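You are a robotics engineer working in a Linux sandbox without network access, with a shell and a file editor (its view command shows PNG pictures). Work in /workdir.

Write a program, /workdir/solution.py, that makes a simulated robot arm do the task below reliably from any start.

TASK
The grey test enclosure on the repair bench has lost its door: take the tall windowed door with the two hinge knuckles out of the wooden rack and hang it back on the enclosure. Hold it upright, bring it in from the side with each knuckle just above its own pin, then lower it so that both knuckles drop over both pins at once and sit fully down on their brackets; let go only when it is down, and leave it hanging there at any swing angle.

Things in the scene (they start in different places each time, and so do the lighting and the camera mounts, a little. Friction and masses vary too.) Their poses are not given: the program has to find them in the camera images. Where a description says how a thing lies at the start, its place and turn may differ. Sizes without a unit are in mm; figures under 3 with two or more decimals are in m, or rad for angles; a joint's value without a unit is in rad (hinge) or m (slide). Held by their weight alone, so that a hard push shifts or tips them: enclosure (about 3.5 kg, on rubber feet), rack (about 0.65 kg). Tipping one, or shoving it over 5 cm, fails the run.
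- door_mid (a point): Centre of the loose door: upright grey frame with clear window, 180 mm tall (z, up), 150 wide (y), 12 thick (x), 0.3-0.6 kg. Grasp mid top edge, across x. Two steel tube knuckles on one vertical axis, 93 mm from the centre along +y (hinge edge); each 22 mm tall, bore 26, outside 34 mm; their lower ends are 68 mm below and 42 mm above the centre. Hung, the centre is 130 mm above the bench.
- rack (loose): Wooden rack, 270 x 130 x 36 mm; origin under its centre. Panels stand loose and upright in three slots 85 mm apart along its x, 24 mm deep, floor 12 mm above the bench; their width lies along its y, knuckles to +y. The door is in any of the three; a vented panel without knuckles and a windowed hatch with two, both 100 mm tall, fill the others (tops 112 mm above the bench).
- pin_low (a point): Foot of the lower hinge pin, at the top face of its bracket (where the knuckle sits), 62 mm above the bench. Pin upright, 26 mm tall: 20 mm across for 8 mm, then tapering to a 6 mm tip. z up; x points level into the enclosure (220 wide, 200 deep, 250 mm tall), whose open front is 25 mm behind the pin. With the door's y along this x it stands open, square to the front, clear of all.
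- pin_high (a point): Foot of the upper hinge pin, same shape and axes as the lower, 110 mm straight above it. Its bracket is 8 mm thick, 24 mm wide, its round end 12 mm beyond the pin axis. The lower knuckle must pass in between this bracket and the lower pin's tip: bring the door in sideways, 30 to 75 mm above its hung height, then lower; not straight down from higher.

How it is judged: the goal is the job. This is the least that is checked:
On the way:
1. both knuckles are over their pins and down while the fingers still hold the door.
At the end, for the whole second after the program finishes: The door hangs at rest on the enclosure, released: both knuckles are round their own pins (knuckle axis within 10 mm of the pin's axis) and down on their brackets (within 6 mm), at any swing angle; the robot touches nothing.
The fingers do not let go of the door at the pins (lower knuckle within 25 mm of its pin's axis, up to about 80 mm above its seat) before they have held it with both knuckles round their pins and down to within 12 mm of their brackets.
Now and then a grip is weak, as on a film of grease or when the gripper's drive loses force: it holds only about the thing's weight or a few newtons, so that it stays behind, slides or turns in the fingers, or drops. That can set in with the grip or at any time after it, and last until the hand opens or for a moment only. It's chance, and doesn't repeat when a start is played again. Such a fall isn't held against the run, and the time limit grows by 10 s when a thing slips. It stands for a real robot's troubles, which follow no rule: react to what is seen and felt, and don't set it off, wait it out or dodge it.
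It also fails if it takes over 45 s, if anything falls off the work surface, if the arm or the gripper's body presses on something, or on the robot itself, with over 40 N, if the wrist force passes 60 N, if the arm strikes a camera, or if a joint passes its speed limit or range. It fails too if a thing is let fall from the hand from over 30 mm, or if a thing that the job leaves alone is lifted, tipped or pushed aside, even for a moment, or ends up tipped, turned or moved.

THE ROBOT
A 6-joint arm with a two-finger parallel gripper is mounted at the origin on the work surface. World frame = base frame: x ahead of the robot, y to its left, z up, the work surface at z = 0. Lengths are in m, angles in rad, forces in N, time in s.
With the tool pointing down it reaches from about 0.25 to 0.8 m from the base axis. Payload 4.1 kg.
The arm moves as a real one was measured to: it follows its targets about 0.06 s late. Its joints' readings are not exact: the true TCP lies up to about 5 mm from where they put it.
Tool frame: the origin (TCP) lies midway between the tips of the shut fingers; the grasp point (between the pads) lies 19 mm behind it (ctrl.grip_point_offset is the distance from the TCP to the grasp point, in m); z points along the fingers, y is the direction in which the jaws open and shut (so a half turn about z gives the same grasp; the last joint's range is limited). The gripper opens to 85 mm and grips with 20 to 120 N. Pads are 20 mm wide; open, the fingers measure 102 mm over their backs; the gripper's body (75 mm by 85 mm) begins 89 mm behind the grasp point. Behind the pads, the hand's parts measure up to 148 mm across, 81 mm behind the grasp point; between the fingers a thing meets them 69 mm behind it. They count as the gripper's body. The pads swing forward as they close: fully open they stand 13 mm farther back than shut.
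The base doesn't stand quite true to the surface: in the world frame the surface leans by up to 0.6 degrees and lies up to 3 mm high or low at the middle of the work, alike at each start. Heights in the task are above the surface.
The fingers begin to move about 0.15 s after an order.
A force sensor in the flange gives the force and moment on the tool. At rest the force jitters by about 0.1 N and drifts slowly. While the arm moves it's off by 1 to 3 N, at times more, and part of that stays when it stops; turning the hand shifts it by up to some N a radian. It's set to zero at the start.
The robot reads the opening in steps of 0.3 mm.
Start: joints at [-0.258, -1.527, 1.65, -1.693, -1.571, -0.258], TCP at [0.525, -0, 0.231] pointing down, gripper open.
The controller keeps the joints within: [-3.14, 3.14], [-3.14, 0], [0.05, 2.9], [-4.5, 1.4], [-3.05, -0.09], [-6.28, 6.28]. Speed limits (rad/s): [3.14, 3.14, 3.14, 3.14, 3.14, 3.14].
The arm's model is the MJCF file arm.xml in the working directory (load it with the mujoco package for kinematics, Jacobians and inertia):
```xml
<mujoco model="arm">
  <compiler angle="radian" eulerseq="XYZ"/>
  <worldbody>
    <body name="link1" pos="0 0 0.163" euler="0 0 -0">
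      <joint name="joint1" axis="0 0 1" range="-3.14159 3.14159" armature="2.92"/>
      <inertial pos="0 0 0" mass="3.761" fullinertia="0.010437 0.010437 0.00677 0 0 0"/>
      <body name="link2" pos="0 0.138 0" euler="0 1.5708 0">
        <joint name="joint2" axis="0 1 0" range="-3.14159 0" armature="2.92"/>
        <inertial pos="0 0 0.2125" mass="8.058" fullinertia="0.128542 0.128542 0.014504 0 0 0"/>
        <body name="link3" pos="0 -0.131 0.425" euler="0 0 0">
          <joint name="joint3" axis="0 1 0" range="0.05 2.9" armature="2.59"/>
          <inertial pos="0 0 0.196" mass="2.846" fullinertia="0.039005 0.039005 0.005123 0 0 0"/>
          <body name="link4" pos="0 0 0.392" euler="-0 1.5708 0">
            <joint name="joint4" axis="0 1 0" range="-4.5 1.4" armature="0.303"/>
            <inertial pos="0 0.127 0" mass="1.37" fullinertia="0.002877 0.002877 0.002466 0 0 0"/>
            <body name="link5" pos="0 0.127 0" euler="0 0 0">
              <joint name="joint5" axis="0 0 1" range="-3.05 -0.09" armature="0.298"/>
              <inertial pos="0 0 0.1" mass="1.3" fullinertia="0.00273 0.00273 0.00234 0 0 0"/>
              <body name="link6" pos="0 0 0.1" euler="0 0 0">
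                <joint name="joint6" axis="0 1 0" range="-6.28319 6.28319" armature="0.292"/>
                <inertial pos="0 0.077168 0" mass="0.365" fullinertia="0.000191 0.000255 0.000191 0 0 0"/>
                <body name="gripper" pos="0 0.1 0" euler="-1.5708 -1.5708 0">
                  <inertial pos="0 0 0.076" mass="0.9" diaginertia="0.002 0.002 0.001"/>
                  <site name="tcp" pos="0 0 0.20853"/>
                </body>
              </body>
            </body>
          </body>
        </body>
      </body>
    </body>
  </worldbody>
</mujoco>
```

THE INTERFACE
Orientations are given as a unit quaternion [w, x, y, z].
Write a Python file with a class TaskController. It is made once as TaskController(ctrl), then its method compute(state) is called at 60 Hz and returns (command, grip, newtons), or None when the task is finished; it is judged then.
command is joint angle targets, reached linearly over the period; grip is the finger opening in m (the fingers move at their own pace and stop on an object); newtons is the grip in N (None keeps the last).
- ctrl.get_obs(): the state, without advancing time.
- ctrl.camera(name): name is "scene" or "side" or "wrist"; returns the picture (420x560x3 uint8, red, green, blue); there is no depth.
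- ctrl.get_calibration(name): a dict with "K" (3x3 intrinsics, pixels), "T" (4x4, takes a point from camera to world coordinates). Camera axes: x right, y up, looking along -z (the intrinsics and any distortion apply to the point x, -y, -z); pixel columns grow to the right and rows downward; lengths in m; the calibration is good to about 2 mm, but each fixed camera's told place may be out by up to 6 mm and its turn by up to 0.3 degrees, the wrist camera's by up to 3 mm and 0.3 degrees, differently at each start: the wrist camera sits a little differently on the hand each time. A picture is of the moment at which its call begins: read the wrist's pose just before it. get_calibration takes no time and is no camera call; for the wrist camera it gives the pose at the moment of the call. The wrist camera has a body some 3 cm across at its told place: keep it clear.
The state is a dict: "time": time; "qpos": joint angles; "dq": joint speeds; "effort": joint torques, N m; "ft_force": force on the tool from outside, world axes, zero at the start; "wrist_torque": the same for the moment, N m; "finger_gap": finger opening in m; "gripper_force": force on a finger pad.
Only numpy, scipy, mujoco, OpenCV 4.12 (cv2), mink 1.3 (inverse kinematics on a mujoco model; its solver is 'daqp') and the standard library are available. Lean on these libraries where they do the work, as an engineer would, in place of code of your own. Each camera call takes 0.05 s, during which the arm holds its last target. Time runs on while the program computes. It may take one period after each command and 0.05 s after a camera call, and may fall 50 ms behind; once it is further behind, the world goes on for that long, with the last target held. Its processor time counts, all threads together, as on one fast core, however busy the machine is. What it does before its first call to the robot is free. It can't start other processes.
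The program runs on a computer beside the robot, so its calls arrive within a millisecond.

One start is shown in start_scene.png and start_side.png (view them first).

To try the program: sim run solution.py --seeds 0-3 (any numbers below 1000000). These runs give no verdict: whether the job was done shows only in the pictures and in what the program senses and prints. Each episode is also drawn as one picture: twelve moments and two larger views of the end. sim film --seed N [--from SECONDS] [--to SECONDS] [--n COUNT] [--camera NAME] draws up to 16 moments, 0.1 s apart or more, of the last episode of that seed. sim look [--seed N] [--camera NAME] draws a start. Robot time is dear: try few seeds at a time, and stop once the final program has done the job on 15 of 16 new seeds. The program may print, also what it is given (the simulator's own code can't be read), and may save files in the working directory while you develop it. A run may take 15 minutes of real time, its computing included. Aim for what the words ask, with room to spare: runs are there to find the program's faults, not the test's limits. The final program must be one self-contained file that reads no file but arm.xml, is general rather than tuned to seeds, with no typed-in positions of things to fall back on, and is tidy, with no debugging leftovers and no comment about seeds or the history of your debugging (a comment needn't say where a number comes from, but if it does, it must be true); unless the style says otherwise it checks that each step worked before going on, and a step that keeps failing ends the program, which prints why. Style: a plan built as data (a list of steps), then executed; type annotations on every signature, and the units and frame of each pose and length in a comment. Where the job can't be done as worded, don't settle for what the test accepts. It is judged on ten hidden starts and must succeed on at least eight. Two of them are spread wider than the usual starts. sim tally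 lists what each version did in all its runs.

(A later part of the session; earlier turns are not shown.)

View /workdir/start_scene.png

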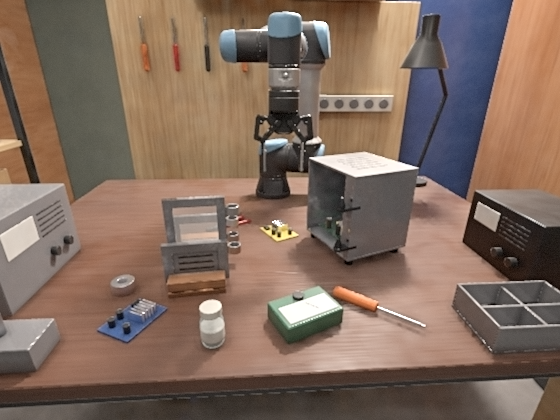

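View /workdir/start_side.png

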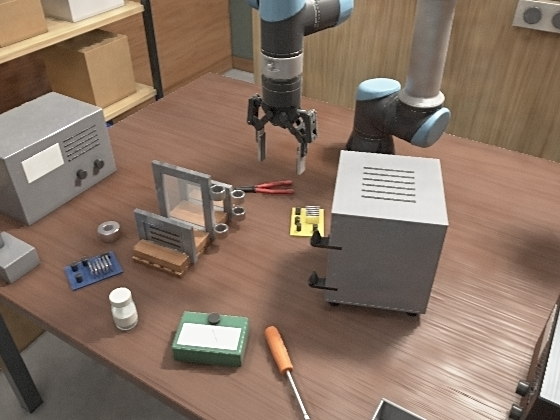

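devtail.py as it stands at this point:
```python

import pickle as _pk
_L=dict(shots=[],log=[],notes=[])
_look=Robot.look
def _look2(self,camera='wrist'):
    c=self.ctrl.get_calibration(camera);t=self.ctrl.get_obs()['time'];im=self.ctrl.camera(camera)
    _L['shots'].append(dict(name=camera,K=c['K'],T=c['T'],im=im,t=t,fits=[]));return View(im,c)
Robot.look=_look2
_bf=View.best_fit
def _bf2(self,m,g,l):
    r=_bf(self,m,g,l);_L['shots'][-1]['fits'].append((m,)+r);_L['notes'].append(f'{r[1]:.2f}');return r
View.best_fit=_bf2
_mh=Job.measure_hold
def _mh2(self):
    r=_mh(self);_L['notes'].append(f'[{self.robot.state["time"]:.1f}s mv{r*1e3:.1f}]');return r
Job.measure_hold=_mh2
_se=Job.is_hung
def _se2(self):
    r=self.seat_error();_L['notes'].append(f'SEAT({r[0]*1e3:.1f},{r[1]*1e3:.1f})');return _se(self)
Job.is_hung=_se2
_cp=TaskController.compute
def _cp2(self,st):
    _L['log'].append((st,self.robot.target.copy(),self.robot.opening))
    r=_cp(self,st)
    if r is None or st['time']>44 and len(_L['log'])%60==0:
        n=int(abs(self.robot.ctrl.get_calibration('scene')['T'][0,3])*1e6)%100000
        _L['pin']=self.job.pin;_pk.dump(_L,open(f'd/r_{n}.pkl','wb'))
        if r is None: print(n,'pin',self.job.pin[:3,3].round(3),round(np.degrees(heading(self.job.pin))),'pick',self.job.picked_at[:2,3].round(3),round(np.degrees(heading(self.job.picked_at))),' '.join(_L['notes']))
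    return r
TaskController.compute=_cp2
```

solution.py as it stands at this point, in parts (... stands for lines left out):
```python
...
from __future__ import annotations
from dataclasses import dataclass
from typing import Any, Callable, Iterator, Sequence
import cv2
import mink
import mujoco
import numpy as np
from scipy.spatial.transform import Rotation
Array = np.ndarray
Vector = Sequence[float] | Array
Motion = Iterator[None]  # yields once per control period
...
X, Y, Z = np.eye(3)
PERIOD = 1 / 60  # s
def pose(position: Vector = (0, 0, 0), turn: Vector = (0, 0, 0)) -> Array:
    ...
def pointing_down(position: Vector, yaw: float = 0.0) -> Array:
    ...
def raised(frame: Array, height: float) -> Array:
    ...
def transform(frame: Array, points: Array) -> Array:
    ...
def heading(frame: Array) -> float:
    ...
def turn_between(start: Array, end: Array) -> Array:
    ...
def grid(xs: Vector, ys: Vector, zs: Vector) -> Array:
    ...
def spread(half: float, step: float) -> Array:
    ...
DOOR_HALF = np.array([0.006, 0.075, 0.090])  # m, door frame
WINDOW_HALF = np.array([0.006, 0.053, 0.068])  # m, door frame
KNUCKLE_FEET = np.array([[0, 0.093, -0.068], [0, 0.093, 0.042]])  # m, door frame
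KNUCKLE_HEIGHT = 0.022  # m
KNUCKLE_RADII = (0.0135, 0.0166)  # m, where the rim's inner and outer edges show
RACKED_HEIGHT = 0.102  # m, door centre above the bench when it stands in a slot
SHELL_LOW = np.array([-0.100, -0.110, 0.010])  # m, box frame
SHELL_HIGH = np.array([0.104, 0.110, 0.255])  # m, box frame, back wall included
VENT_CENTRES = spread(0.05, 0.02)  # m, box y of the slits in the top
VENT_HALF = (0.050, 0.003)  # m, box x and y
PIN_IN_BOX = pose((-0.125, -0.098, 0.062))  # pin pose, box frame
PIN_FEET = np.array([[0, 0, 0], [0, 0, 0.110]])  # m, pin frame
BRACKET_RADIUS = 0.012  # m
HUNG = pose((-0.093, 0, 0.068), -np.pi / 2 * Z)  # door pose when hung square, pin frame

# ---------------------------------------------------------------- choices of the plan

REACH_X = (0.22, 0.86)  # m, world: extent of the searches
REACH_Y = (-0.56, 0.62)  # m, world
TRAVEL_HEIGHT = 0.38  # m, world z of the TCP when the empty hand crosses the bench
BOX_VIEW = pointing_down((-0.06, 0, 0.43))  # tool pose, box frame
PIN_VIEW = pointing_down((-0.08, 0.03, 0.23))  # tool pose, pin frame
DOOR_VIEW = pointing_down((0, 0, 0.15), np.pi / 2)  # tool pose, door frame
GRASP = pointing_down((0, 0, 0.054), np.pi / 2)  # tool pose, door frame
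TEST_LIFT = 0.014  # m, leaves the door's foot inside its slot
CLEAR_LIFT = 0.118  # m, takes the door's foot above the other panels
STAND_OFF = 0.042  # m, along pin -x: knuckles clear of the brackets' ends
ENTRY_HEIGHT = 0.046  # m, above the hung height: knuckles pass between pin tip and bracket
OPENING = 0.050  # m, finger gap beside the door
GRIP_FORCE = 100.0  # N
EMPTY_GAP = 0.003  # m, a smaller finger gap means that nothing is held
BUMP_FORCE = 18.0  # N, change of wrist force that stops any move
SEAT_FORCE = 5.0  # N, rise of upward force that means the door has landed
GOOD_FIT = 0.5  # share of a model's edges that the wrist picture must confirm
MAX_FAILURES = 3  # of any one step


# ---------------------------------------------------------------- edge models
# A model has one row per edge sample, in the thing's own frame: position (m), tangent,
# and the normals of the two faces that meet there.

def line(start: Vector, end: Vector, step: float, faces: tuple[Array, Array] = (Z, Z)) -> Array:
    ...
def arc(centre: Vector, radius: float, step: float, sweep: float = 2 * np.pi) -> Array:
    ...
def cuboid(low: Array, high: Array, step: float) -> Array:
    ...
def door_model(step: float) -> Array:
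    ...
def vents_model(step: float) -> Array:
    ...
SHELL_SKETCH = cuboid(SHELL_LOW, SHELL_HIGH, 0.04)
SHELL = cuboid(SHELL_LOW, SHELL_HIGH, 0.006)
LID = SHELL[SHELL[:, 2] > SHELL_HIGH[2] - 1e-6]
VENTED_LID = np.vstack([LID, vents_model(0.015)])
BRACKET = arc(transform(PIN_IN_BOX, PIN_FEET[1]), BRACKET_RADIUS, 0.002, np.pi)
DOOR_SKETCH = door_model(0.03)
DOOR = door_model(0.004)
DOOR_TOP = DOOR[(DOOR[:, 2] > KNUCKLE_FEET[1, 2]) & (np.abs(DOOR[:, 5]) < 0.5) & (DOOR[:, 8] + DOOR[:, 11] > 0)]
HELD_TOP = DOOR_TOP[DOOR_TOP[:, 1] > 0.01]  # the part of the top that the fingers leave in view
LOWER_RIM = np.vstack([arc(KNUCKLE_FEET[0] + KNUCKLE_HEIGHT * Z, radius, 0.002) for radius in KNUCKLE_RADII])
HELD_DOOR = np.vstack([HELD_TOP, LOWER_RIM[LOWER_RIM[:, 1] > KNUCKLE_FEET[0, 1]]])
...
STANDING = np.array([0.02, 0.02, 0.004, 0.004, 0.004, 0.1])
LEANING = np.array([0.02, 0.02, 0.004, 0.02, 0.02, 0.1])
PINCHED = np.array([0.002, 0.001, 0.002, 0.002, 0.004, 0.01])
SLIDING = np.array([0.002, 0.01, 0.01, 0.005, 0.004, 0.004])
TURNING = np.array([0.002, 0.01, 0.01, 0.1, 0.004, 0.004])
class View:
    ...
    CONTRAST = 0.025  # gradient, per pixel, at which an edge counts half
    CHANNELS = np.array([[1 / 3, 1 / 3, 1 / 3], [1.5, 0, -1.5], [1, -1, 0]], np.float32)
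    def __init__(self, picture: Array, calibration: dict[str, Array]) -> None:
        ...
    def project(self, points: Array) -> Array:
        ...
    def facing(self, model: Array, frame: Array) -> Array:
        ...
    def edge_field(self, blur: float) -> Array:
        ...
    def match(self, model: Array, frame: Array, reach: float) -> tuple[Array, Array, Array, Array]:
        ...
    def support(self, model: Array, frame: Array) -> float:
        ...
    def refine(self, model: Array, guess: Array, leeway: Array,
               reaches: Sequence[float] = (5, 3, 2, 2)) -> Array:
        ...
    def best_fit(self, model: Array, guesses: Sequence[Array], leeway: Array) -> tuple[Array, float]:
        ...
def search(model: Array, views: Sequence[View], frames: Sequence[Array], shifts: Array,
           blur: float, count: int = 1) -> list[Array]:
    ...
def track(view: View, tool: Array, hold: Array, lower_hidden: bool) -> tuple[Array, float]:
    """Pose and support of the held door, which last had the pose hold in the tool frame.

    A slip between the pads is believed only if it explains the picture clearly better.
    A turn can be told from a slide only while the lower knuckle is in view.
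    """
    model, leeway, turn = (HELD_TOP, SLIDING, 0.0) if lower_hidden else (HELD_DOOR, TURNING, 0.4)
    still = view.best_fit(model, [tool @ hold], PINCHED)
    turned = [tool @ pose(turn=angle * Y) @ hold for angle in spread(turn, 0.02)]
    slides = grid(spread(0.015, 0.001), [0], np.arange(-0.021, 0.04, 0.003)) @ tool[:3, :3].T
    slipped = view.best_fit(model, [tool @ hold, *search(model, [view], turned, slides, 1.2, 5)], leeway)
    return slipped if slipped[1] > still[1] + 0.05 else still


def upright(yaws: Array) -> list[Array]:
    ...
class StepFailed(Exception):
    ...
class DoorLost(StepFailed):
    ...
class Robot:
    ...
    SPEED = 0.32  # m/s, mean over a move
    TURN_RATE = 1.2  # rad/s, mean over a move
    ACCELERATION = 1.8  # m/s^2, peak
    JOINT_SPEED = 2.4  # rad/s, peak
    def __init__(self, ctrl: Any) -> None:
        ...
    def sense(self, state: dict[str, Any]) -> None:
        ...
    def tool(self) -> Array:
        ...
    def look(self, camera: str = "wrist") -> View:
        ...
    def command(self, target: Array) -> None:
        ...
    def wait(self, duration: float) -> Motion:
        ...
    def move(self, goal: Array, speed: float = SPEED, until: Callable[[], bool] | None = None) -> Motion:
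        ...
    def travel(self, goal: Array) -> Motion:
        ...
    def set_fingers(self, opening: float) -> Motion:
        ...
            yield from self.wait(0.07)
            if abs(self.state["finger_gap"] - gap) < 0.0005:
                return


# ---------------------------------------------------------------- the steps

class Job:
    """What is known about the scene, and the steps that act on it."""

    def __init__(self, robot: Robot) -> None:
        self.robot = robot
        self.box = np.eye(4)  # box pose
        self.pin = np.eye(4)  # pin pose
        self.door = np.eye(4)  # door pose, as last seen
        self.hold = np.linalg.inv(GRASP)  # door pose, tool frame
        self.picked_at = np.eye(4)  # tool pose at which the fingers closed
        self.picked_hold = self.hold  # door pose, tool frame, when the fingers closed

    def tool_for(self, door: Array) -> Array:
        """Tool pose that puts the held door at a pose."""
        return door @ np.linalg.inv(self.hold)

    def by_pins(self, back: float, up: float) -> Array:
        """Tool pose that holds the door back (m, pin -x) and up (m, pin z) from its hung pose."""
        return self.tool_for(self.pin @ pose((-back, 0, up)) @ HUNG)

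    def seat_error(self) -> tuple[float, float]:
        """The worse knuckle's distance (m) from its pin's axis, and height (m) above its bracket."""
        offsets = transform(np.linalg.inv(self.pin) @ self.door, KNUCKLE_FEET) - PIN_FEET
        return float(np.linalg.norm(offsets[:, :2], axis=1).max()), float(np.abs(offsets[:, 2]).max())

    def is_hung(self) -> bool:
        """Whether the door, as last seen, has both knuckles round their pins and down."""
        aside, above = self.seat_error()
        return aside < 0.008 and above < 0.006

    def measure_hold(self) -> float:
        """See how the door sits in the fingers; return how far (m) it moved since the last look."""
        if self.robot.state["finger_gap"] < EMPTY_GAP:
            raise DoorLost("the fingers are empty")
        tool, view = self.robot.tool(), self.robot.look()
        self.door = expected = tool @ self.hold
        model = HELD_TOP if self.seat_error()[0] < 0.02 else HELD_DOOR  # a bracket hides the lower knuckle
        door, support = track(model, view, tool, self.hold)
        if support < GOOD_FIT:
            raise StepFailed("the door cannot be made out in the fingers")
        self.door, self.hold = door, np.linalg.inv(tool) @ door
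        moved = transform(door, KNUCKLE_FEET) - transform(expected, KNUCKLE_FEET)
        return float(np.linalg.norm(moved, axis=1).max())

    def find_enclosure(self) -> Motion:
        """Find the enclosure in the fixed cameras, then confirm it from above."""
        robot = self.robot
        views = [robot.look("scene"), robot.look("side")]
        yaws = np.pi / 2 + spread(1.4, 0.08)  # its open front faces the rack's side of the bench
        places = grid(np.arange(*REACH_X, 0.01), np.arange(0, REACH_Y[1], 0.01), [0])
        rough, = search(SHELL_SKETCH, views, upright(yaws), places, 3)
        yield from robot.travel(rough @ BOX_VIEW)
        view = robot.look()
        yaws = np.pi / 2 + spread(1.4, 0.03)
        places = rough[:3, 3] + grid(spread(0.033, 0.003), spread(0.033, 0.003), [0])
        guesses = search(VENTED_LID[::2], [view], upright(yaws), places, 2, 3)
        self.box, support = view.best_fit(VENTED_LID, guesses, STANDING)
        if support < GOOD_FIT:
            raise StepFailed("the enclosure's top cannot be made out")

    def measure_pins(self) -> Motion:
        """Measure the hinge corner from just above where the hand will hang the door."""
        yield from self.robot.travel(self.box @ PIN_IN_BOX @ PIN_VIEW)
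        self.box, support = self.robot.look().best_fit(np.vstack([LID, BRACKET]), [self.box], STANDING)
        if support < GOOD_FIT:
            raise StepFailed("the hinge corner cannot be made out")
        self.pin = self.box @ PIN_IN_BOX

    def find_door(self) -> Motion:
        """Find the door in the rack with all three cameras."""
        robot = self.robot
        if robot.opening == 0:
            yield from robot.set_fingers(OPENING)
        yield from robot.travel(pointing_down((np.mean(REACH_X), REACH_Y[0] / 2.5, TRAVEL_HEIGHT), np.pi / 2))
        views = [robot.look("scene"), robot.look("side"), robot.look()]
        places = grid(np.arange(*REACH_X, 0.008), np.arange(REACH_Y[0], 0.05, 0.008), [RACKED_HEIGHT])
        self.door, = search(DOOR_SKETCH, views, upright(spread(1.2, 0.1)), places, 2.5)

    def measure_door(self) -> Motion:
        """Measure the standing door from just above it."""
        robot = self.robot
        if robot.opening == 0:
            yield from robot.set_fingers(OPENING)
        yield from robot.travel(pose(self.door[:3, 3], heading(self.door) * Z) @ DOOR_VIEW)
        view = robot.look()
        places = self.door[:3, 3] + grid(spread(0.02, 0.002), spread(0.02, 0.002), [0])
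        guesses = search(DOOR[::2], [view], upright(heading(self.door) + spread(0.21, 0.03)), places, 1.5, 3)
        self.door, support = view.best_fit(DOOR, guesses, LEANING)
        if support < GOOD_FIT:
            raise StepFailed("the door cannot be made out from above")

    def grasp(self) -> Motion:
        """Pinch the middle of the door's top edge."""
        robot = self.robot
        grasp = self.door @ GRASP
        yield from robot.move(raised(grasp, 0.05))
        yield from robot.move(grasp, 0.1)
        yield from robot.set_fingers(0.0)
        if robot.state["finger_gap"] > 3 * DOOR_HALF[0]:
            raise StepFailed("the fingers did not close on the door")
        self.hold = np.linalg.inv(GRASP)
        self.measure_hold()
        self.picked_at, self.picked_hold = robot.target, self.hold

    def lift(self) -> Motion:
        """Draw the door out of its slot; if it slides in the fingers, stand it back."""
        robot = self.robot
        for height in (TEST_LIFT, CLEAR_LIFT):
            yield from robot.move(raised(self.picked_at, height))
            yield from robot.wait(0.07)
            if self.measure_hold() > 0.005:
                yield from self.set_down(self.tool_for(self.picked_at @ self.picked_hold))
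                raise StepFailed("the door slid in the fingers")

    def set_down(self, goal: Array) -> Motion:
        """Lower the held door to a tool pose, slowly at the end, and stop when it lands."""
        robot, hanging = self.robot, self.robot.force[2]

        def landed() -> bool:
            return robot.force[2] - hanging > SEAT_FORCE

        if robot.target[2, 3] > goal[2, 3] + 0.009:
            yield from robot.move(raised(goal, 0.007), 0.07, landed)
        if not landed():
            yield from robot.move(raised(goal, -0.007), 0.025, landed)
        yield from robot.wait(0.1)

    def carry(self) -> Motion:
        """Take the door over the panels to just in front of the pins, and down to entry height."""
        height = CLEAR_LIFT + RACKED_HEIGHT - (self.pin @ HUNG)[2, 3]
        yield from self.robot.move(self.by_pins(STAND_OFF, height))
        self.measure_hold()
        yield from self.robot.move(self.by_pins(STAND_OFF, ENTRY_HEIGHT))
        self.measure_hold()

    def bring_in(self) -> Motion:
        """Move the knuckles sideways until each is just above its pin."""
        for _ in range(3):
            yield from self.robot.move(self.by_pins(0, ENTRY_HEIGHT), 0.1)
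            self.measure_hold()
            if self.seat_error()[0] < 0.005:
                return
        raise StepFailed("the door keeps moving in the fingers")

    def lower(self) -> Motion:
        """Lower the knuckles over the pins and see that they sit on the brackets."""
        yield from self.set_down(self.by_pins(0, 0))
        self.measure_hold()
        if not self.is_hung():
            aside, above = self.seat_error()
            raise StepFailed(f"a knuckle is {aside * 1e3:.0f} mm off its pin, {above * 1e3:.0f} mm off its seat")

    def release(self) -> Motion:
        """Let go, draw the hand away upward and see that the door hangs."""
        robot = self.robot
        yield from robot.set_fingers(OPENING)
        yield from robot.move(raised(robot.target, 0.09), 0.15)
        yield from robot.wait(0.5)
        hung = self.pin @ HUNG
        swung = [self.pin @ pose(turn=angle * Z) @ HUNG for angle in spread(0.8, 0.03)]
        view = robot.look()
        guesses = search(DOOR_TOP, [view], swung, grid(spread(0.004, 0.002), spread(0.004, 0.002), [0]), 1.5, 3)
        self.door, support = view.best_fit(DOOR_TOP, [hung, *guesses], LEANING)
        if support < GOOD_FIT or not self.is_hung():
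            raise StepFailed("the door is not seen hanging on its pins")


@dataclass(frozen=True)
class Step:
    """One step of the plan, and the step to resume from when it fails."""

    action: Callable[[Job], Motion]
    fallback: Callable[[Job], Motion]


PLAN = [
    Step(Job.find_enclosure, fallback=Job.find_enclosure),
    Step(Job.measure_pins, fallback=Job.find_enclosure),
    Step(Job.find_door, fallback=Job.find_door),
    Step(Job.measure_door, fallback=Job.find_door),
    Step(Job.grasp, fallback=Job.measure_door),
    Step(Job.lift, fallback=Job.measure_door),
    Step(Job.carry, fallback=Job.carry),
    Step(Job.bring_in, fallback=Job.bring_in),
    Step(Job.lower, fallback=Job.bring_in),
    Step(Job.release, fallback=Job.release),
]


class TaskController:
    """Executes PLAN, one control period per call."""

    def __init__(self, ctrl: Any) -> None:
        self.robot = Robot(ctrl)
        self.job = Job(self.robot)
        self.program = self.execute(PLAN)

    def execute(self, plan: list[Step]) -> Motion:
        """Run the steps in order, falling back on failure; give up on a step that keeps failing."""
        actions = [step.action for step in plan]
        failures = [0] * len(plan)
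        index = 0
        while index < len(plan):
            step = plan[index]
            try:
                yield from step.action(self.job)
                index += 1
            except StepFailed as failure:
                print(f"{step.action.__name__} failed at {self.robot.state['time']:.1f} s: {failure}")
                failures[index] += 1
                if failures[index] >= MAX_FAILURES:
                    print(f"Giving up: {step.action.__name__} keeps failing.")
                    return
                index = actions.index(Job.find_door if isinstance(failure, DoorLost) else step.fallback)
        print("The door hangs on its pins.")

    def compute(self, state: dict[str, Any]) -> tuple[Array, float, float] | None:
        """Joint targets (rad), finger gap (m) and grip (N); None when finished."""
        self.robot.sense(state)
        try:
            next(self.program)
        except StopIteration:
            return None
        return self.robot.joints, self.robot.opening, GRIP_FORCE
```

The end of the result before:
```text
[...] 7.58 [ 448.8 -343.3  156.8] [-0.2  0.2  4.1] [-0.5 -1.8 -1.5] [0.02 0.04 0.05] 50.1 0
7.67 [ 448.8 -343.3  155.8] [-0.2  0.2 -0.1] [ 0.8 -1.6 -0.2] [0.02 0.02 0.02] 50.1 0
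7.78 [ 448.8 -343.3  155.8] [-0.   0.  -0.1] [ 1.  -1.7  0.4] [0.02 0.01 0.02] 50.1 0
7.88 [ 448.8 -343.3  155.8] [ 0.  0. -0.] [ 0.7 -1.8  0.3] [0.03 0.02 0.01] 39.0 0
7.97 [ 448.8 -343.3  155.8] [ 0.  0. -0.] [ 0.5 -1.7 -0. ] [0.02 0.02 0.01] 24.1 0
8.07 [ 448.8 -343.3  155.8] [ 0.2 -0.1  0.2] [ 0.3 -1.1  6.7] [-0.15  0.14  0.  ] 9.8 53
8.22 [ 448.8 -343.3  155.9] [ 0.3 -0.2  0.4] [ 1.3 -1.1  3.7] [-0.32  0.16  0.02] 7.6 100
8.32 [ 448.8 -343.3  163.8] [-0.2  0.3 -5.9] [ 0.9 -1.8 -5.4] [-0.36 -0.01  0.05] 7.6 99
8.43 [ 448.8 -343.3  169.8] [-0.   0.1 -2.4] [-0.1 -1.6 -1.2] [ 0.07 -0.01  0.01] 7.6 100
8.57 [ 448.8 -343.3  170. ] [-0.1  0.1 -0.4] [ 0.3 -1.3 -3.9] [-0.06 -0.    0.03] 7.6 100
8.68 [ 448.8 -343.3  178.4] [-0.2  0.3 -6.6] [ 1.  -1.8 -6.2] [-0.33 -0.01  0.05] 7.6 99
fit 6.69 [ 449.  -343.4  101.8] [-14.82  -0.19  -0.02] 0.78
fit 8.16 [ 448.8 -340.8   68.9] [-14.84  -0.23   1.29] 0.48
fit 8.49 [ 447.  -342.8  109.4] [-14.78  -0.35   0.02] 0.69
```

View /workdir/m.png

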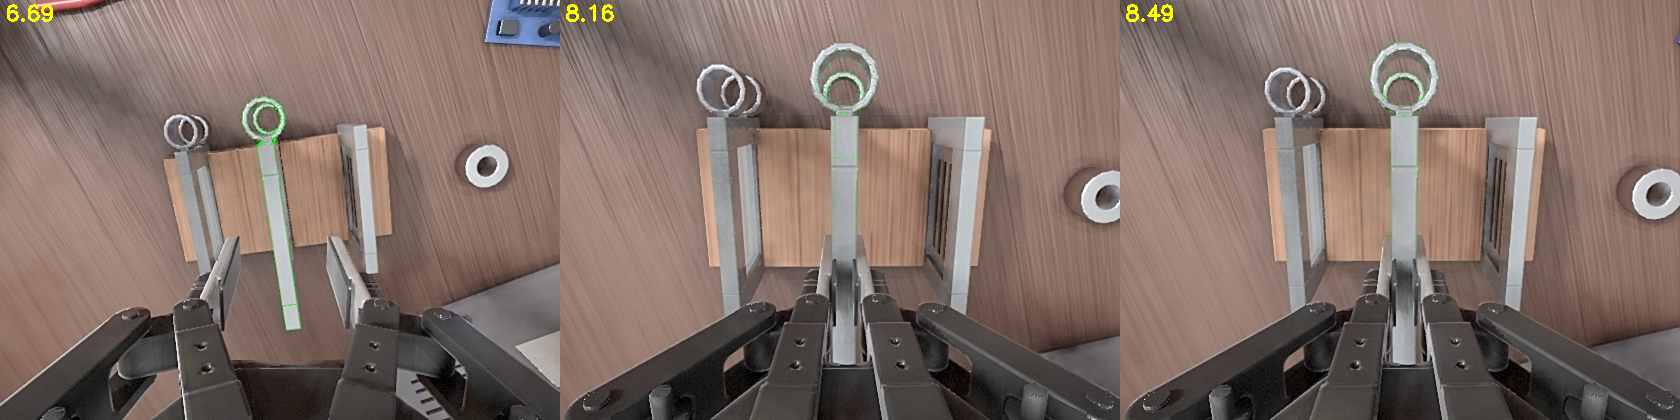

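```bash
cd /workdir; python - <<'E'
s=open('solution.py').read()
def rep(a,b):
    global s
    assert s.count(a)==1,a
    s=s.replace(a,b)
def between(a,b,new):
    global s
    i=s.index(a);j=s.index(b,i) if b else len(s);s=s[:i]+new+s[j:]
rep('''    still = view.best_fit(model, [tool @ hold], PINCHED)
''','''    still = view.best_fit(model, [tool @ pose(side * Y) @ hold for side in spread(0.002, 0.002)], PINCHED)
    hold = np.linalg.inv(tool) @ still[0]
''')
rep("[tool @ hold, *search(","[still[0], *search(")
between("class Job:",None,'''class Job:
    """What is known about the scene, and the steps that act on it."""

    def __init__(self, robot: Robot) -> None:
        self.robot = robot
        self.box = np.eye(4)  # box pose
        self.pin = np.eye(4)  # pin pose
        self.door = np.eye(4)  # door pose, as last seen
        self.picked = np.eye(4)  # door pose when the fingers closed on it
        self.hold = np.eye(4)  # door pose, tool frame
        self.hung = HUNG  # door pose to be reached, pin frame

    def tool_for(self, door: Array) -> Array:
        """Tool pose that puts the held door at a pose."""
        return door @ np.linalg.inv(self.hold)

    def by_pins(self, back: float, up: float) -> Array:
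        """Tool pose that holds the door back (m, pin -x) and up (m, pin z) from its hung pose."""
        return self.tool_for(self.pin @ pose((-back, 0, up)) @ self.hung)

    def seat_error(self) -> tuple[float, float]:
        """The worse knuckle's distance (m) from its pin's axis, and height (m) above its bracket."""
        offsets = transform(np.linalg.inv(self.pin) @ self.door, KNUCKLE_FEET) - PIN_FEET
        return float(np.linalg.norm(offsets[:, :2], axis=1).max()), float(np.abs(offsets[:, 2]).max())

    def is_hung(self) -> bool:
        """Whether the door, as last seen, has both knuckles round their pins and down."""
        aside, above = self.seat_error()
        return aside < 0.008 and above < 0.006

    def is_over_pins(self) -> bool:
        """Whether the door, as last seen, has its knuckles between the brackets' outlines."""
        return self.seat_error()[0] < 2 * BRACKET_RADIUS

    def measure_hold(self) -> float:
        """See how the door sits in the fingers; return how far (m) it moved since the last look."""
        if self.robot.state["finger_gap"] < EMPTY_GAP:
            raise DoorLost("the fingers are empty")
        tool, view = self.robot.tool(), self.robot.look()
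        self.door = expected = tool @ self.hold
        door, support = track(view, tool, self.hold, lower_hidden=self.is_over_pins())
        if support < GOOD_FIT:
            raise StepFailed("the door cannot be made out in the fingers")
        self.door, self.hold = door, np.linalg.inv(tool) @ door
        moved = transform(door, KNUCKLE_FEET) - transform(expected, KNUCKLE_FEET)
        return float(np.linalg.norm(moved, axis=1).max())

    def sees_door_hanging(self) -> bool:
        """Look from above the pins for the door hanging at any swing angle."""
        view = self.robot.look()
        swung = [self.pin @ pose(turn=angle * Z) @ HUNG for angle in spread(1.6, 0.02)]
        play = grid(spread(0.004, 0.002), spread(0.004, 0.002), [0])
        door, support = view.best_fit(DOOR_TOP, search(DOOR_TOP, [view], swung, play, 1.5, 3), LEANING)
        if support > GOOD_FIT:
            self.door = door
        return support > GOOD_FIT and self.is_hung()

    def set_down(self, goal: Array) -> Motion:
        """Lower the held door to a tool pose, slowly at the end, and stop when it lands."""
        robot, hanging = self.robot, self.robot.force[2]

        def landed() -> bool:
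            return robot.force[2] - hanging > SEAT_FORCE

        if robot.target[2, 3] > goal[2, 3] + 0.009:
            yield from robot.move(raised(goal, 0.007), 0.08, landed)
        if not landed():
            yield from robot.move(raised(goal, -0.007), 0.02, landed)
        yield from robot.wait(0.1)

    def find_enclosure(self) -> Motion:
        """Find the enclosure in the fixed cameras, then confirm it from above."""
        robot = self.robot
        views = [robot.look("scene"), robot.look("side")]
        yaws = np.pi / 2 + spread(1.4, 0.08)  # its open front faces the rack's side of the bench
        places = grid(np.arange(*REACH_X, 0.01), np.arange(0, REACH_Y[1], 0.01), [0])
        rough, = search(SHELL_SKETCH, views, upright(yaws), places, 3)
        yield from robot.travel(rough @ BOX_VIEW)
        view = robot.look()
        yaws = np.pi / 2 + spread(1.4, 0.03)
        places = rough[:3, 3] + grid(spread(0.039, 0.003), spread(0.039, 0.003), [0])
        guesses = search(VENTED_LID[::2], [view], upright(yaws), places, 2, 3)
        self.box, support = view.best_fit(VENTED_LID, guesses, STANDING)
        if support < GOOD_FIT:
            raise StepFailed("the enclosure's top cannot be made out")

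    def measure_pins(self) -> Motion:
        """Measure the hinge corner from just above where the hand will hang the door."""
        yield from self.robot.travel(self.box @ PIN_IN_BOX @ PIN_VIEW)
        view = self.robot.look()
        self.box, support = view.best_fit(np.vstack([LID, BRACKET]), [self.box], STANDING / 4)
        if max(support, view.support(BRACKET, self.box)) < FAINT_FIT:
            raise StepFailed("the hinge corner cannot be made out")
        self.pin = self.box @ PIN_IN_BOX

    def find_door(self) -> Motion:
        """Find the door in the rack with all three cameras, unless it has slid onto the pins."""
        robot = self.robot
        if robot.opening == 0:
            yield from robot.set_fingers(OPENING)
            if self.seat_error()[0] < 2 * STAND_OFF:
                yield from robot.travel(self.pin @ HUNG @ DOOR_VIEW)
                if self.sees_door_hanging():
                    return
        overview = pointing_down((np.mean(REACH_X), RACK_SIDE, TRAVEL_HEIGHT), np.pi / 2)
        yield from robot.travel(overview)
        views = [robot.look("scene"), robot.look("side"), robot.look()]
        places = grid(np.arange(*REACH_X, 0.008), np.arange(REACH_Y[0], 0.05, 0.008), [RACKED_HEIGHT])
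        self.door, = search(DOOR_SKETCH, views, upright(spread(1.2, 0.1)), places, 2.5)

    def measure_door(self) -> Motion:
        """Measure the standing door from just above it."""
        robot = self.robot
        if robot.opening == 0:
            yield from robot.set_fingers(OPENING)
        yield from robot.travel(pose(self.door[:3, 3], heading(self.door) * Z) @ DOOR_VIEW)
        view = robot.look()
        yaws = heading(self.door) + spread(0.24, 0.03)
        places = self.door[:3, 3] + grid(spread(0.034, 0.002), spread(0.034, 0.002), [0])
        guesses = search(DOOR[::2], [view], upright(yaws), places, 1.5, 3)
        self.door, support = view.best_fit(DOOR, guesses, LEANING)
        if support < GOOD_FIT:
            raise StepFailed("the door cannot be made out from above")

    def grasp(self) -> Motion:
        """Pinch the middle of the door's top edge."""
        robot = self.robot
        grasp = self.door @ GRASP
        if self.is_hung():
            self.hung = np.linalg.inv(self.pin) @ self.door
        yield from robot.move(raised(grasp, 0.05))
        yield from robot.move(grasp, 0.1)
        yield from robot.set_fingers(0.0)
        if robot.state["finger_gap"] > 3 * DOOR_HALF[0]:
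            raise StepFailed("the fingers did not close on the door")
        self.hold = np.linalg.inv(robot.tool()) @ self.door
        self.measure_hold()
        self.picked = robot.target @ self.hold

    def lift(self) -> Motion:
        """Draw the door out of its slot; if it slides in the fingers, stand it back."""
        robot = self.robot
        for height in (TEST_LIFT, CLEAR_LIFT):
            yield from robot.move(self.tool_for(raised(self.picked, height)))
            yield from robot.wait(0.07)
            try:
                if self.measure_hold() > SLIP:
                    raise StepFailed("the door slid in the fingers")
            except DoorLost:
                raise
            except StepFailed:
                yield from self.set_down(self.tool_for(self.picked))
                self.door = self.picked
                raise

    def carry(self) -> Motion:
        """Take the door over the panels to just in front of the pins, and down to entry height."""
        robot = self.robot
        height = CLEAR_LIFT + RACKED_HEIGHT - (self.pin @ self.hung)[2, 3]
        yield from robot.move(self.by_pins(STAND_OFF, height))
        self.measure_hold()
        yield from robot.move(self.by_pins(STAND_OFF, ENTRY_HEIGHT))
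        if self.measure_hold() > SLIP:
            yield from robot.move(self.by_pins(STAND_OFF, ENTRY_HEIGHT))

    def bring_in(self) -> Motion:
        """Move the knuckles sideways until each is just above its pin."""
        yield from self.robot.move(self.by_pins(0, ENTRY_HEIGHT), 0.1)
        self.measure_hold()
        if self.seat_error()[0] > 0.006:
            raise StepFailed("the knuckles are not above the pins")

    def lower(self) -> Motion:
        """Lower the knuckles over the pins and see that they sit on the brackets."""
        yield from self.set_down(self.by_pins(0, 0))
        self.measure_hold()
        if not self.is_hung():
            aside, above = self.seat_error()
            raise StepFailed(f"a knuckle is {aside * 1e3:.0f} mm off its pin, {above * 1e3:.0f} mm off its seat")

    def back_out(self) -> Motion:
        """Take the door up off the pins and back, to where both knuckles can be seen."""
        robot = self.robot
        for _ in range(2):  # the second pass makes up for a slide during the first
            height = self.by_pins(0, ENTRY_HEIGHT)[2, 3] - robot.target[2, 3]
            yield from robot.move(raised(robot.target, height), 0.1)
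            if self.measure_hold() < SLIP:
                break
        yield from robot.move(self.by_pins(STAND_OFF, ENTRY_HEIGHT), 0.1)
        if self.measure_hold() > SLIP:
            yield from robot.move(self.by_pins(STAND_OFF, ENTRY_HEIGHT))

    def release(self) -> Motion:
        """Let go and draw the hand away upward."""
        yield from self.robot.set_fingers(OPENING)
        if self.robot.state["finger_gap"] < OPENING / 2:
            raise StepFailed("the fingers did not open")
        yield from self.robot.move(raised(self.robot.target, 0.09), 0.15)

    def inspect(self) -> Motion:
        """See in successive pictures that the door hangs on its pins and has stopped swinging."""
        for _ in range(8):
            before = self.door
            yield from self.robot.wait(0.4)
            if not self.sees_door_hanging():
                raise StepFailed("the door is not seen hanging on its pins")
            if abs(turn_between(before, self.door)[2]) < 0.005:
                return
        raise StepFailed("the door keeps swinging")


# ---------------------------------------------------------------- the plan

@dataclass(frozen=True)
class Step:
    """One step of the plan."""

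    action: Callable[[Job], Motion]
    resume: Callable[[Job], Motion]  # the step to go on from when this one fails
    skip: Callable[[Job], bool] = lambda job: False


PLAN = [
    Step(Job.find_enclosure, resume=Job.find_enclosure),
    Step(Job.measure_pins, resume=Job.find_enclosure),
    Step(Job.find_door, resume=Job.find_door),
    Step(Job.measure_door, resume=Job.find_door, skip=Job.is_hung),
    Step(Job.grasp, resume=Job.find_door),
    Step(Job.lift, resume=Job.measure_door, skip=Job.is_hung),
    Step(Job.carry, resume=Job.carry, skip=Job.is_hung),
    Step(Job.back_out, resume=Job.back_out, skip=lambda job: job.is_hung() or not job.is_over_pins()),
    Step(Job.bring_in, resume=Job.back_out, skip=Job.is_hung),
    Step(Job.lower, resume=Job.back_out),
    Step(Job.release, resume=Job.release),
    Step(Job.inspect, resume=Job.inspect),
]


class TaskController:
    """Executes PLAN, one control period per call."""

    def __init__(self, ctrl: Any) -> None:
        self.robot = Robot(ctrl)
        self.job = Job(self.robot)
        self.program = self.execute(PLAN)

    def execute(self, plan: list[Step]) -> Motion:
        """Run the steps in order, going back on failure; give up on a step that keeps failing."""
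        actions = [step.action for step in plan]
        failures = [0] * len(plan)
        index = 0
        while index < len(plan):
            step = plan[index]
            try:
                if not step.skip(self.job):
                    yield from step.action(self.job)
                index += 1
            except StepFailed as failure:
                name = step.action.__name__
                print(f"{name} failed at {self.robot.state['time']:.1f} s: {failure}")
                failures[index] += 1
                if failures[index] >= MAX_FAILURES:
                    print(f"Giving up: {name} keeps failing.")
                    return
                index = actions.index(Job.find_door if isinstance(failure, DoorLost) else step.resume)
        print("The door hangs on its pins.")

    def compute(self, state: dict[str, Any]) -> tuple[Array, float, float] | None:
        """Joint targets (rad), finger gap (m) and grip (N); None when finished."""
        self.robot.sense(state)
        try:
            next(self.program)
        except StopIteration:
            return None
        return self.robot.joints, self.robot.opening, GRIP_FORCE
''')
rep("TRAVEL_HEIGHT = 0.38  # m, world z of the TCP when the empty hand crosses the bench\n","OVERVIEW = pointing_down((0.54, -0.22, 0.38), np.pi / 2)  # tool pose that surveys the right half\n")
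rep("""        overview = pointing_down((np.mean(REACH_X), RACK_SIDE, TRAVEL_HEIGHT), np.pi / 2)
        yield from robot.travel(overview)""","        yield from robot.travel(OVERVIEW)")
rep("MAX_FAILURES","FAINT_FIT = 0.3  # the same, for edges between faces that may be equally bright\nMAX_FAILURES") if False else None
rep("MAX_FAILURES = 3","FAINT_FIT = 0.3  # the same, where faces that meet may be equally bright\nSLIP = 0.005  # m, movement of a knuckle in the fingers that counts as a slip\nMAX_FAILURES = 3")
rep("""            if self.seat_error()[0] < 2 * STAND_OFF:
""","""            if np.linalg.norm((robot.target - self.pin)[:2, 3]) < 0.2:
""")
open('solution.py','w').write(s)
d=open('devtail.py').read()
i=d.index("_se=Job");j=d.index("_cp=Task")
d=d[:i]+'''_mo=Job.sees_door_hanging
def _mo2(self):
    r=_mo(self);e=self.seat_error();_L['notes'].append(f'HANG({e[0]*1e3:.1f},{e[1]*1e3:.1f})');return r
Job.sees_door_hanging=_mo2
_now={}
def _wrap(st):
    pass
_sf=Robot.set_fingers
def _sf2(self,o):
    if o>0 and _now: e=_now['job'].seat_error();_L['notes'].append(f'OPEN({e[0]*1e3:.1f},{e[1]*1e3:.1f})')
    yield from _sf(self,o)
Robot.set_fingers=_sf2
'''+d[j:]
d=d.replace("    r=_cp(self,st)\n","""    _now['job']=self.job
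    r=_cp(self,st)
    if r is not None and 'FAULT' in globals():
        g=self.program.gi_yieldfrom;nm=g.__name__ if g else ''
        if nm==FAULT[0] and 't0' not in _now: _now['t0']=st['time']
        if 't0' in _now and 0<=st['time']-_now['t0']-FAULT[1]<FAULT[2]: r=(r[0],max(r[1],FAULT[3]),r[2])
""")
d=d.replace("self.job.picked_at","self.job.picked")
open('devtail.py','w').write(d)
E
cat > inj.sh <<'E'
# usage: inj.sh seed step delay duration gap
(cat solution.py devtail.py; echo "FAULT=('$2',$3,$4,$5)") > fault.py; sim run fault.py --seeds $1
E
sh inj.sh 20 lift -0.0 0.5 0.02; sh inj.sh 21 carry 0.3 0.07 0.016; sh inj.sh 22 lower 0.0 0.5 0.018; sh inj.sh 23 carry 0.5 0.5 0.018
```

```text
seed 20: ran (19.16 s, 0.39 s of it while the program computed)
  peaks (forces smoothed over 0.04 s; joint_speed as a share of its limit): {'wrist_N': 14.12, 'joint_speed': 0.54}
  printed:
    lift failed at 8.8 s: the door slid in the fingers
    The door hangs on its pins.
    55518 pin [0.478 0.256 0.063] 105 pick [ 0.552 -0.218] 36 0.88 0.72 0.77 0.82 0.82 [8.0s mv0.9] 0.45 0.83 [8.3s mv14.1] OPEN(398.7,30.3) 0.80 0.81 0.82 [11.6s mv1.0] 0.81 0.82 [11.9s mv0.2] 0.80 0.81 [12.6s mv0.0] 0.77 0.77 [13.8s mv0.2] 0.77 0.78 [14.2s mv0.1] 0.69 0.70 [14.6s mv0.2] 0.73 0.75 [15.7s mv1.0] OPEN(0.5,1.9) 0.86 HANG(3.4,0.9) 0.85 HANG(3.4,0.9)
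seed 20 drawn, picture: /workdir/pics/film_28_20.png
1 run
seed 21: ran (21.84 s, 0.99 s of it while the program computed)
  peaks (forces smoothed over 0.04 s; joint_speed as a share of its limit): {'wrist_N': 7.19, 'joint_speed': 0.58}
  printed:
    carry failed at 9.7 s: the door left the fingers
    measure_door failed at 14.7 s: the door cannot be made out from above
    measure_door failed at 17.6 s: the door cannot be made out from above
    measure_door failed at 20.5 s: the door cannot be made out from above
    Giving up: measure_door keeps failing.
    44472 pin [0.462 0.146 0.062] 110 pick [ 0.585 -0.162] 3 0.85 0.84 0.81 0.83 0.83 [8.1s mv0.3] 0.85 0.85 [8.4s mv0.3] 0.82 0.83 [9.1s mv0.2] OPEN(245.1,89.0) 0.33 HANG(245.1,89.0) 0.31 0.31 0.30
seed 21 drawn, picture: /workdir/pics/film_29_21.png
1 run
seed 22: stopped at 9.60 s: the force at the wrist passed 60 N (9.6 s, 0.3 s of it while the program computed)
  peaks (forces smoothed over 0.04 s; joint_speed as a share of its limit): {'wrist_N': 75.77, 'joint_speed': 0.63}
  printed:
    carry failed at 9.6 s: the hand bumped into something
seed 22 drawn, picture: /workdir/pics/film_30_22.png
1 run
seed 23: ran (12.01 s, 0.47 s of it while the program computed)
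  peaks (forces smoothed over 0.04 s; joint_speed as a share of its limit): {'wrist_N': 7.92, 'joint_speed': 0.52}
  printed:
    carry failed at 10.4 s: the door cannot be made out in the fingers
    carry failed at 10.6 s: the door cannot be made out in the fingers
    carry failed at 10.7 s: the door left the fingers
    Giving up: carry keeps failing.
    49716 pin [0.522 0.222 0.064] 110 pick [ 0.528 -0.16 ] -20 0.89 0.60 0.78 0.81 0.82 [8.4s mv1.1] 0.84 0.84 [8.7s mv0.5] 0.82 0.82 [9.4s mv0.5] 0.24 0.32 0.21 0.23
seed 23 drawn, picture: /workdir/pics/film_31_23.png
1 run
```

View /workdir/pics/film_30_22.png

View /workdir/pics/film_29_21.png

View /workdir/pics/film_31_23.png

```bash
cd /workdir; sim film --seed 22 --from 8.4 --to 9.6 --n 12 --camera side
```

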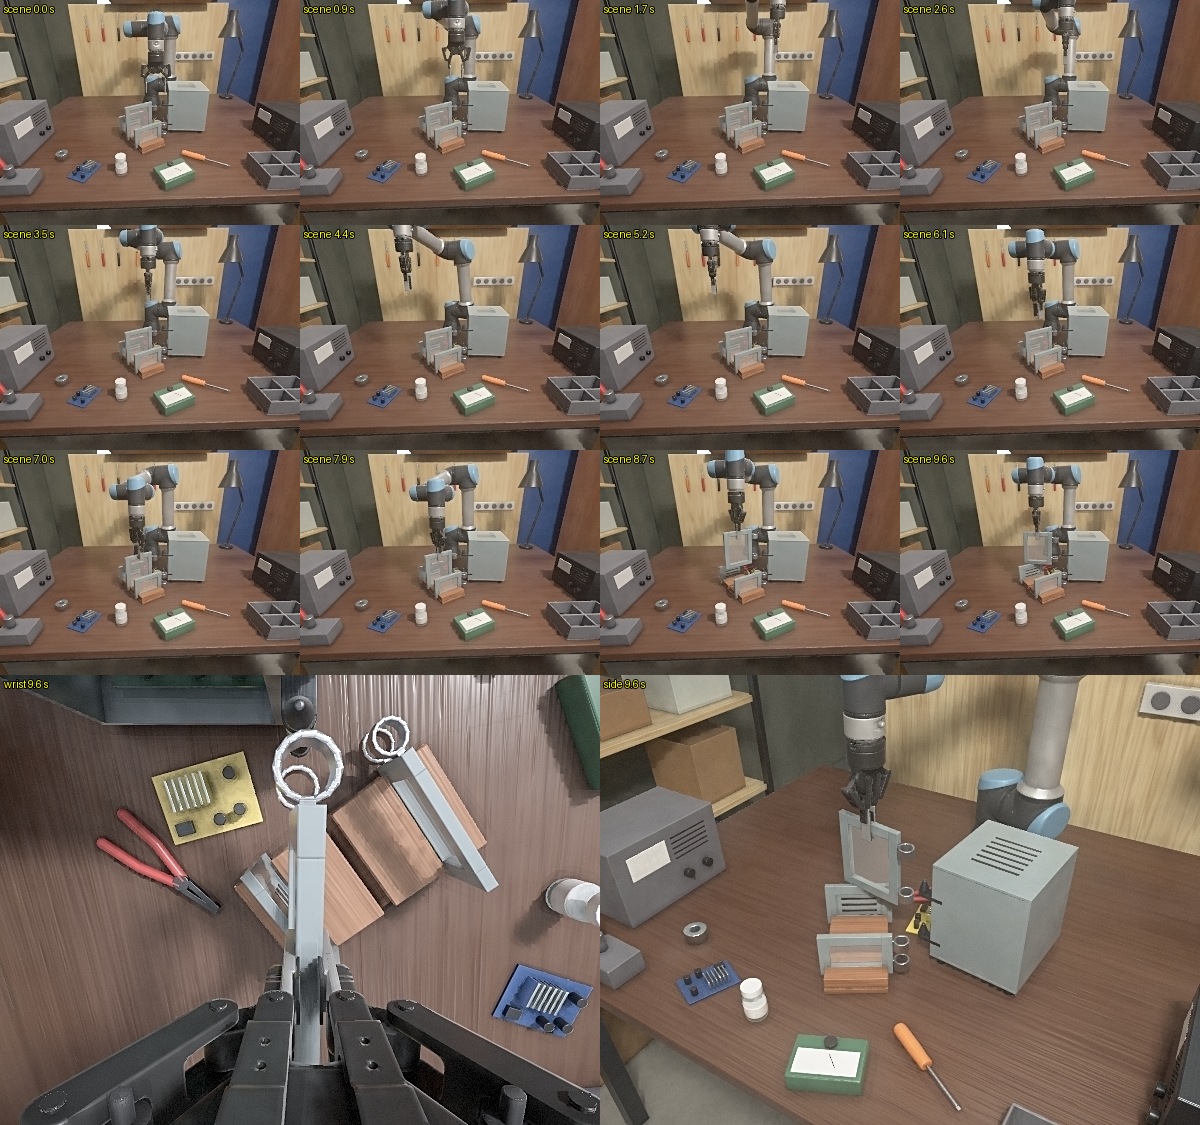

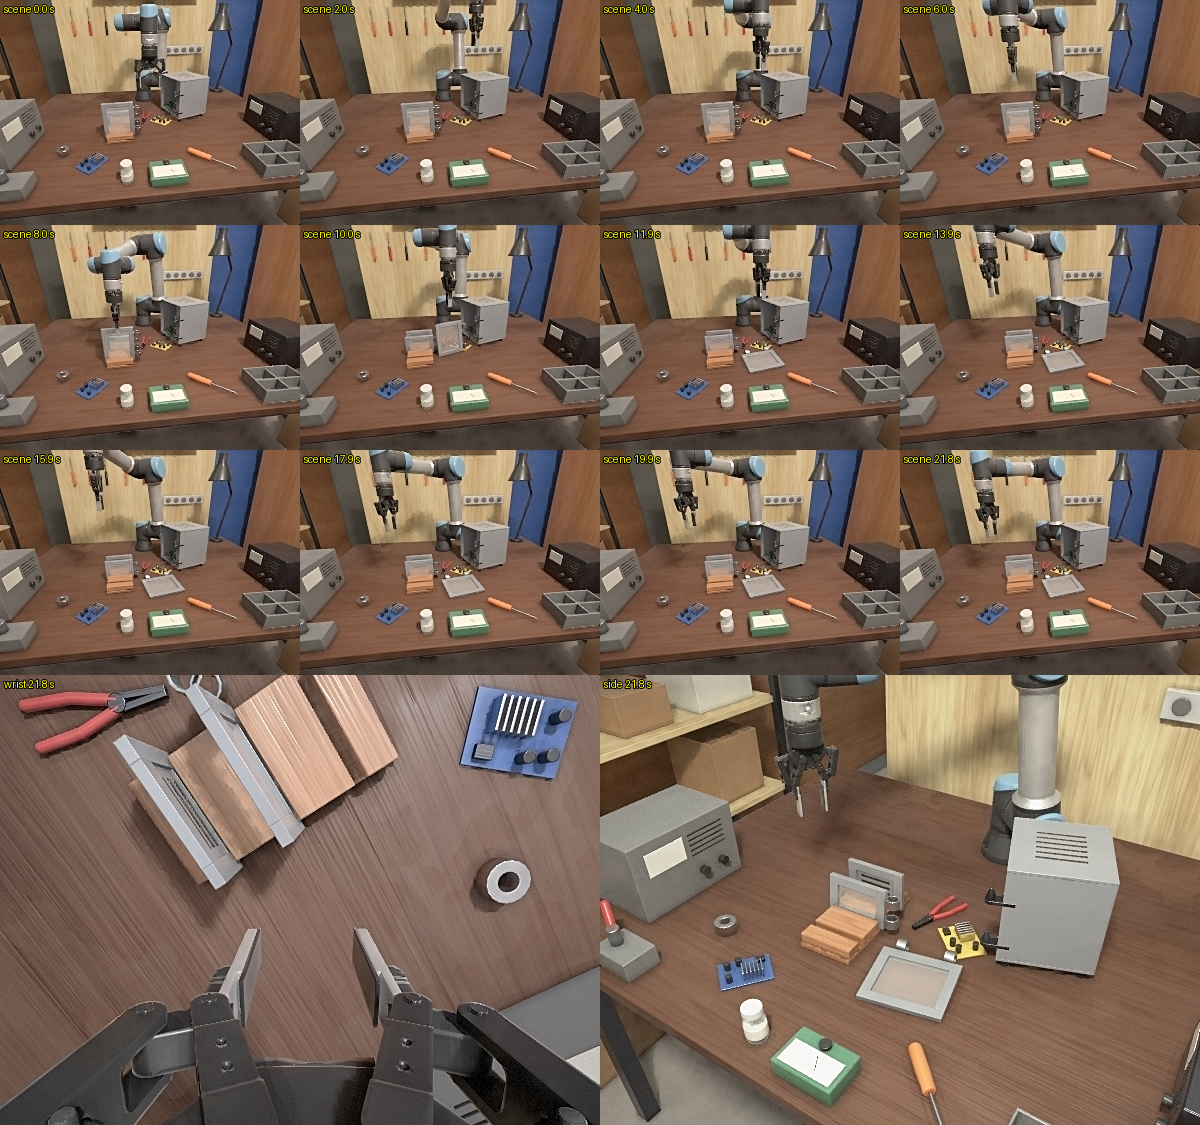

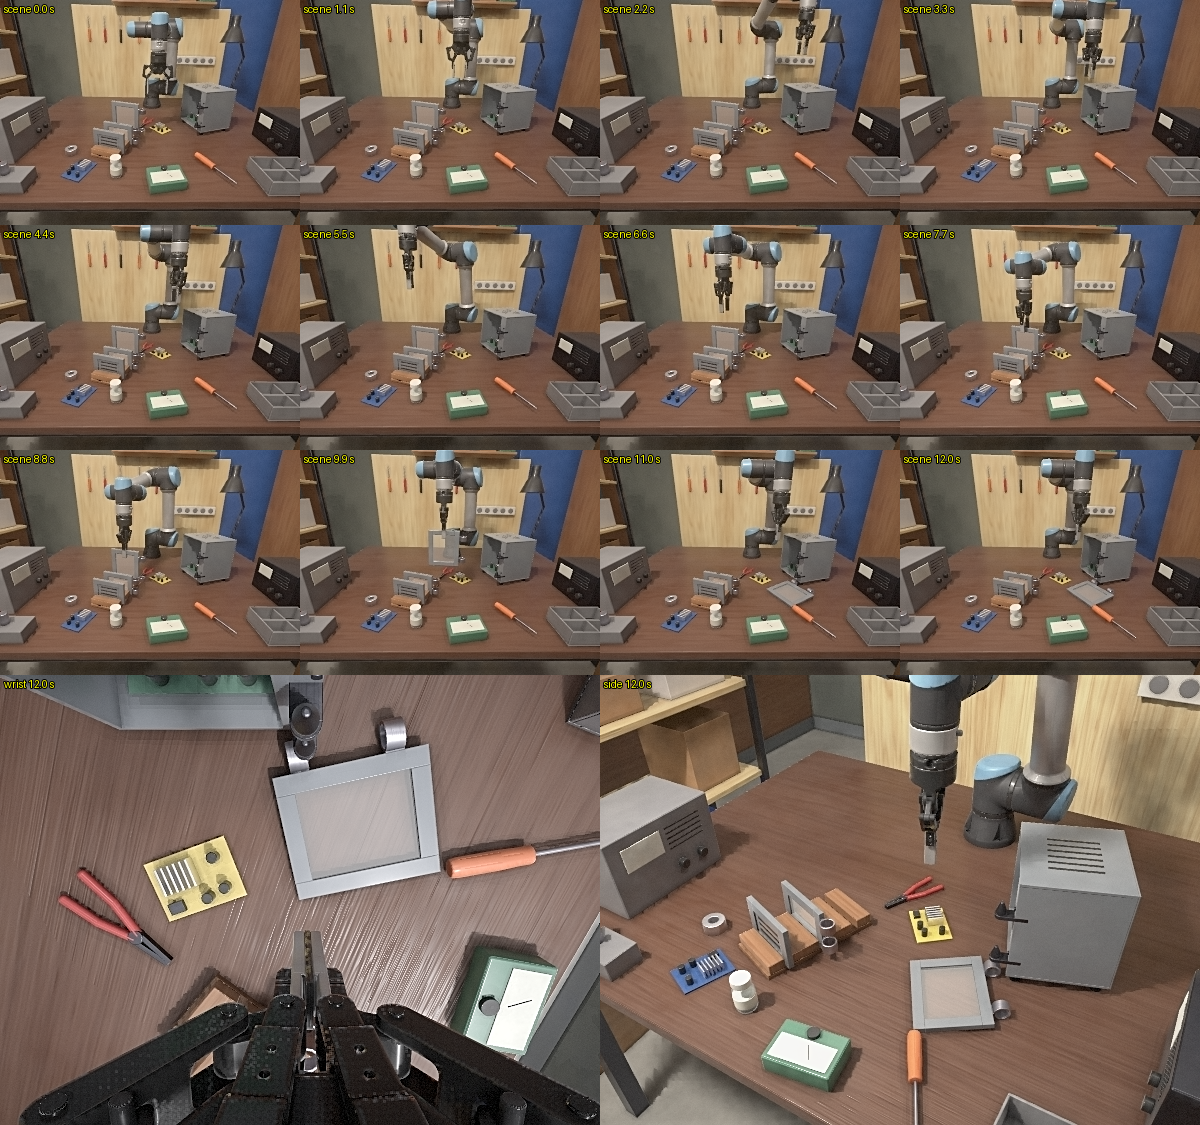

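```text
picture: /workdir/pics/part_0_22.png
```

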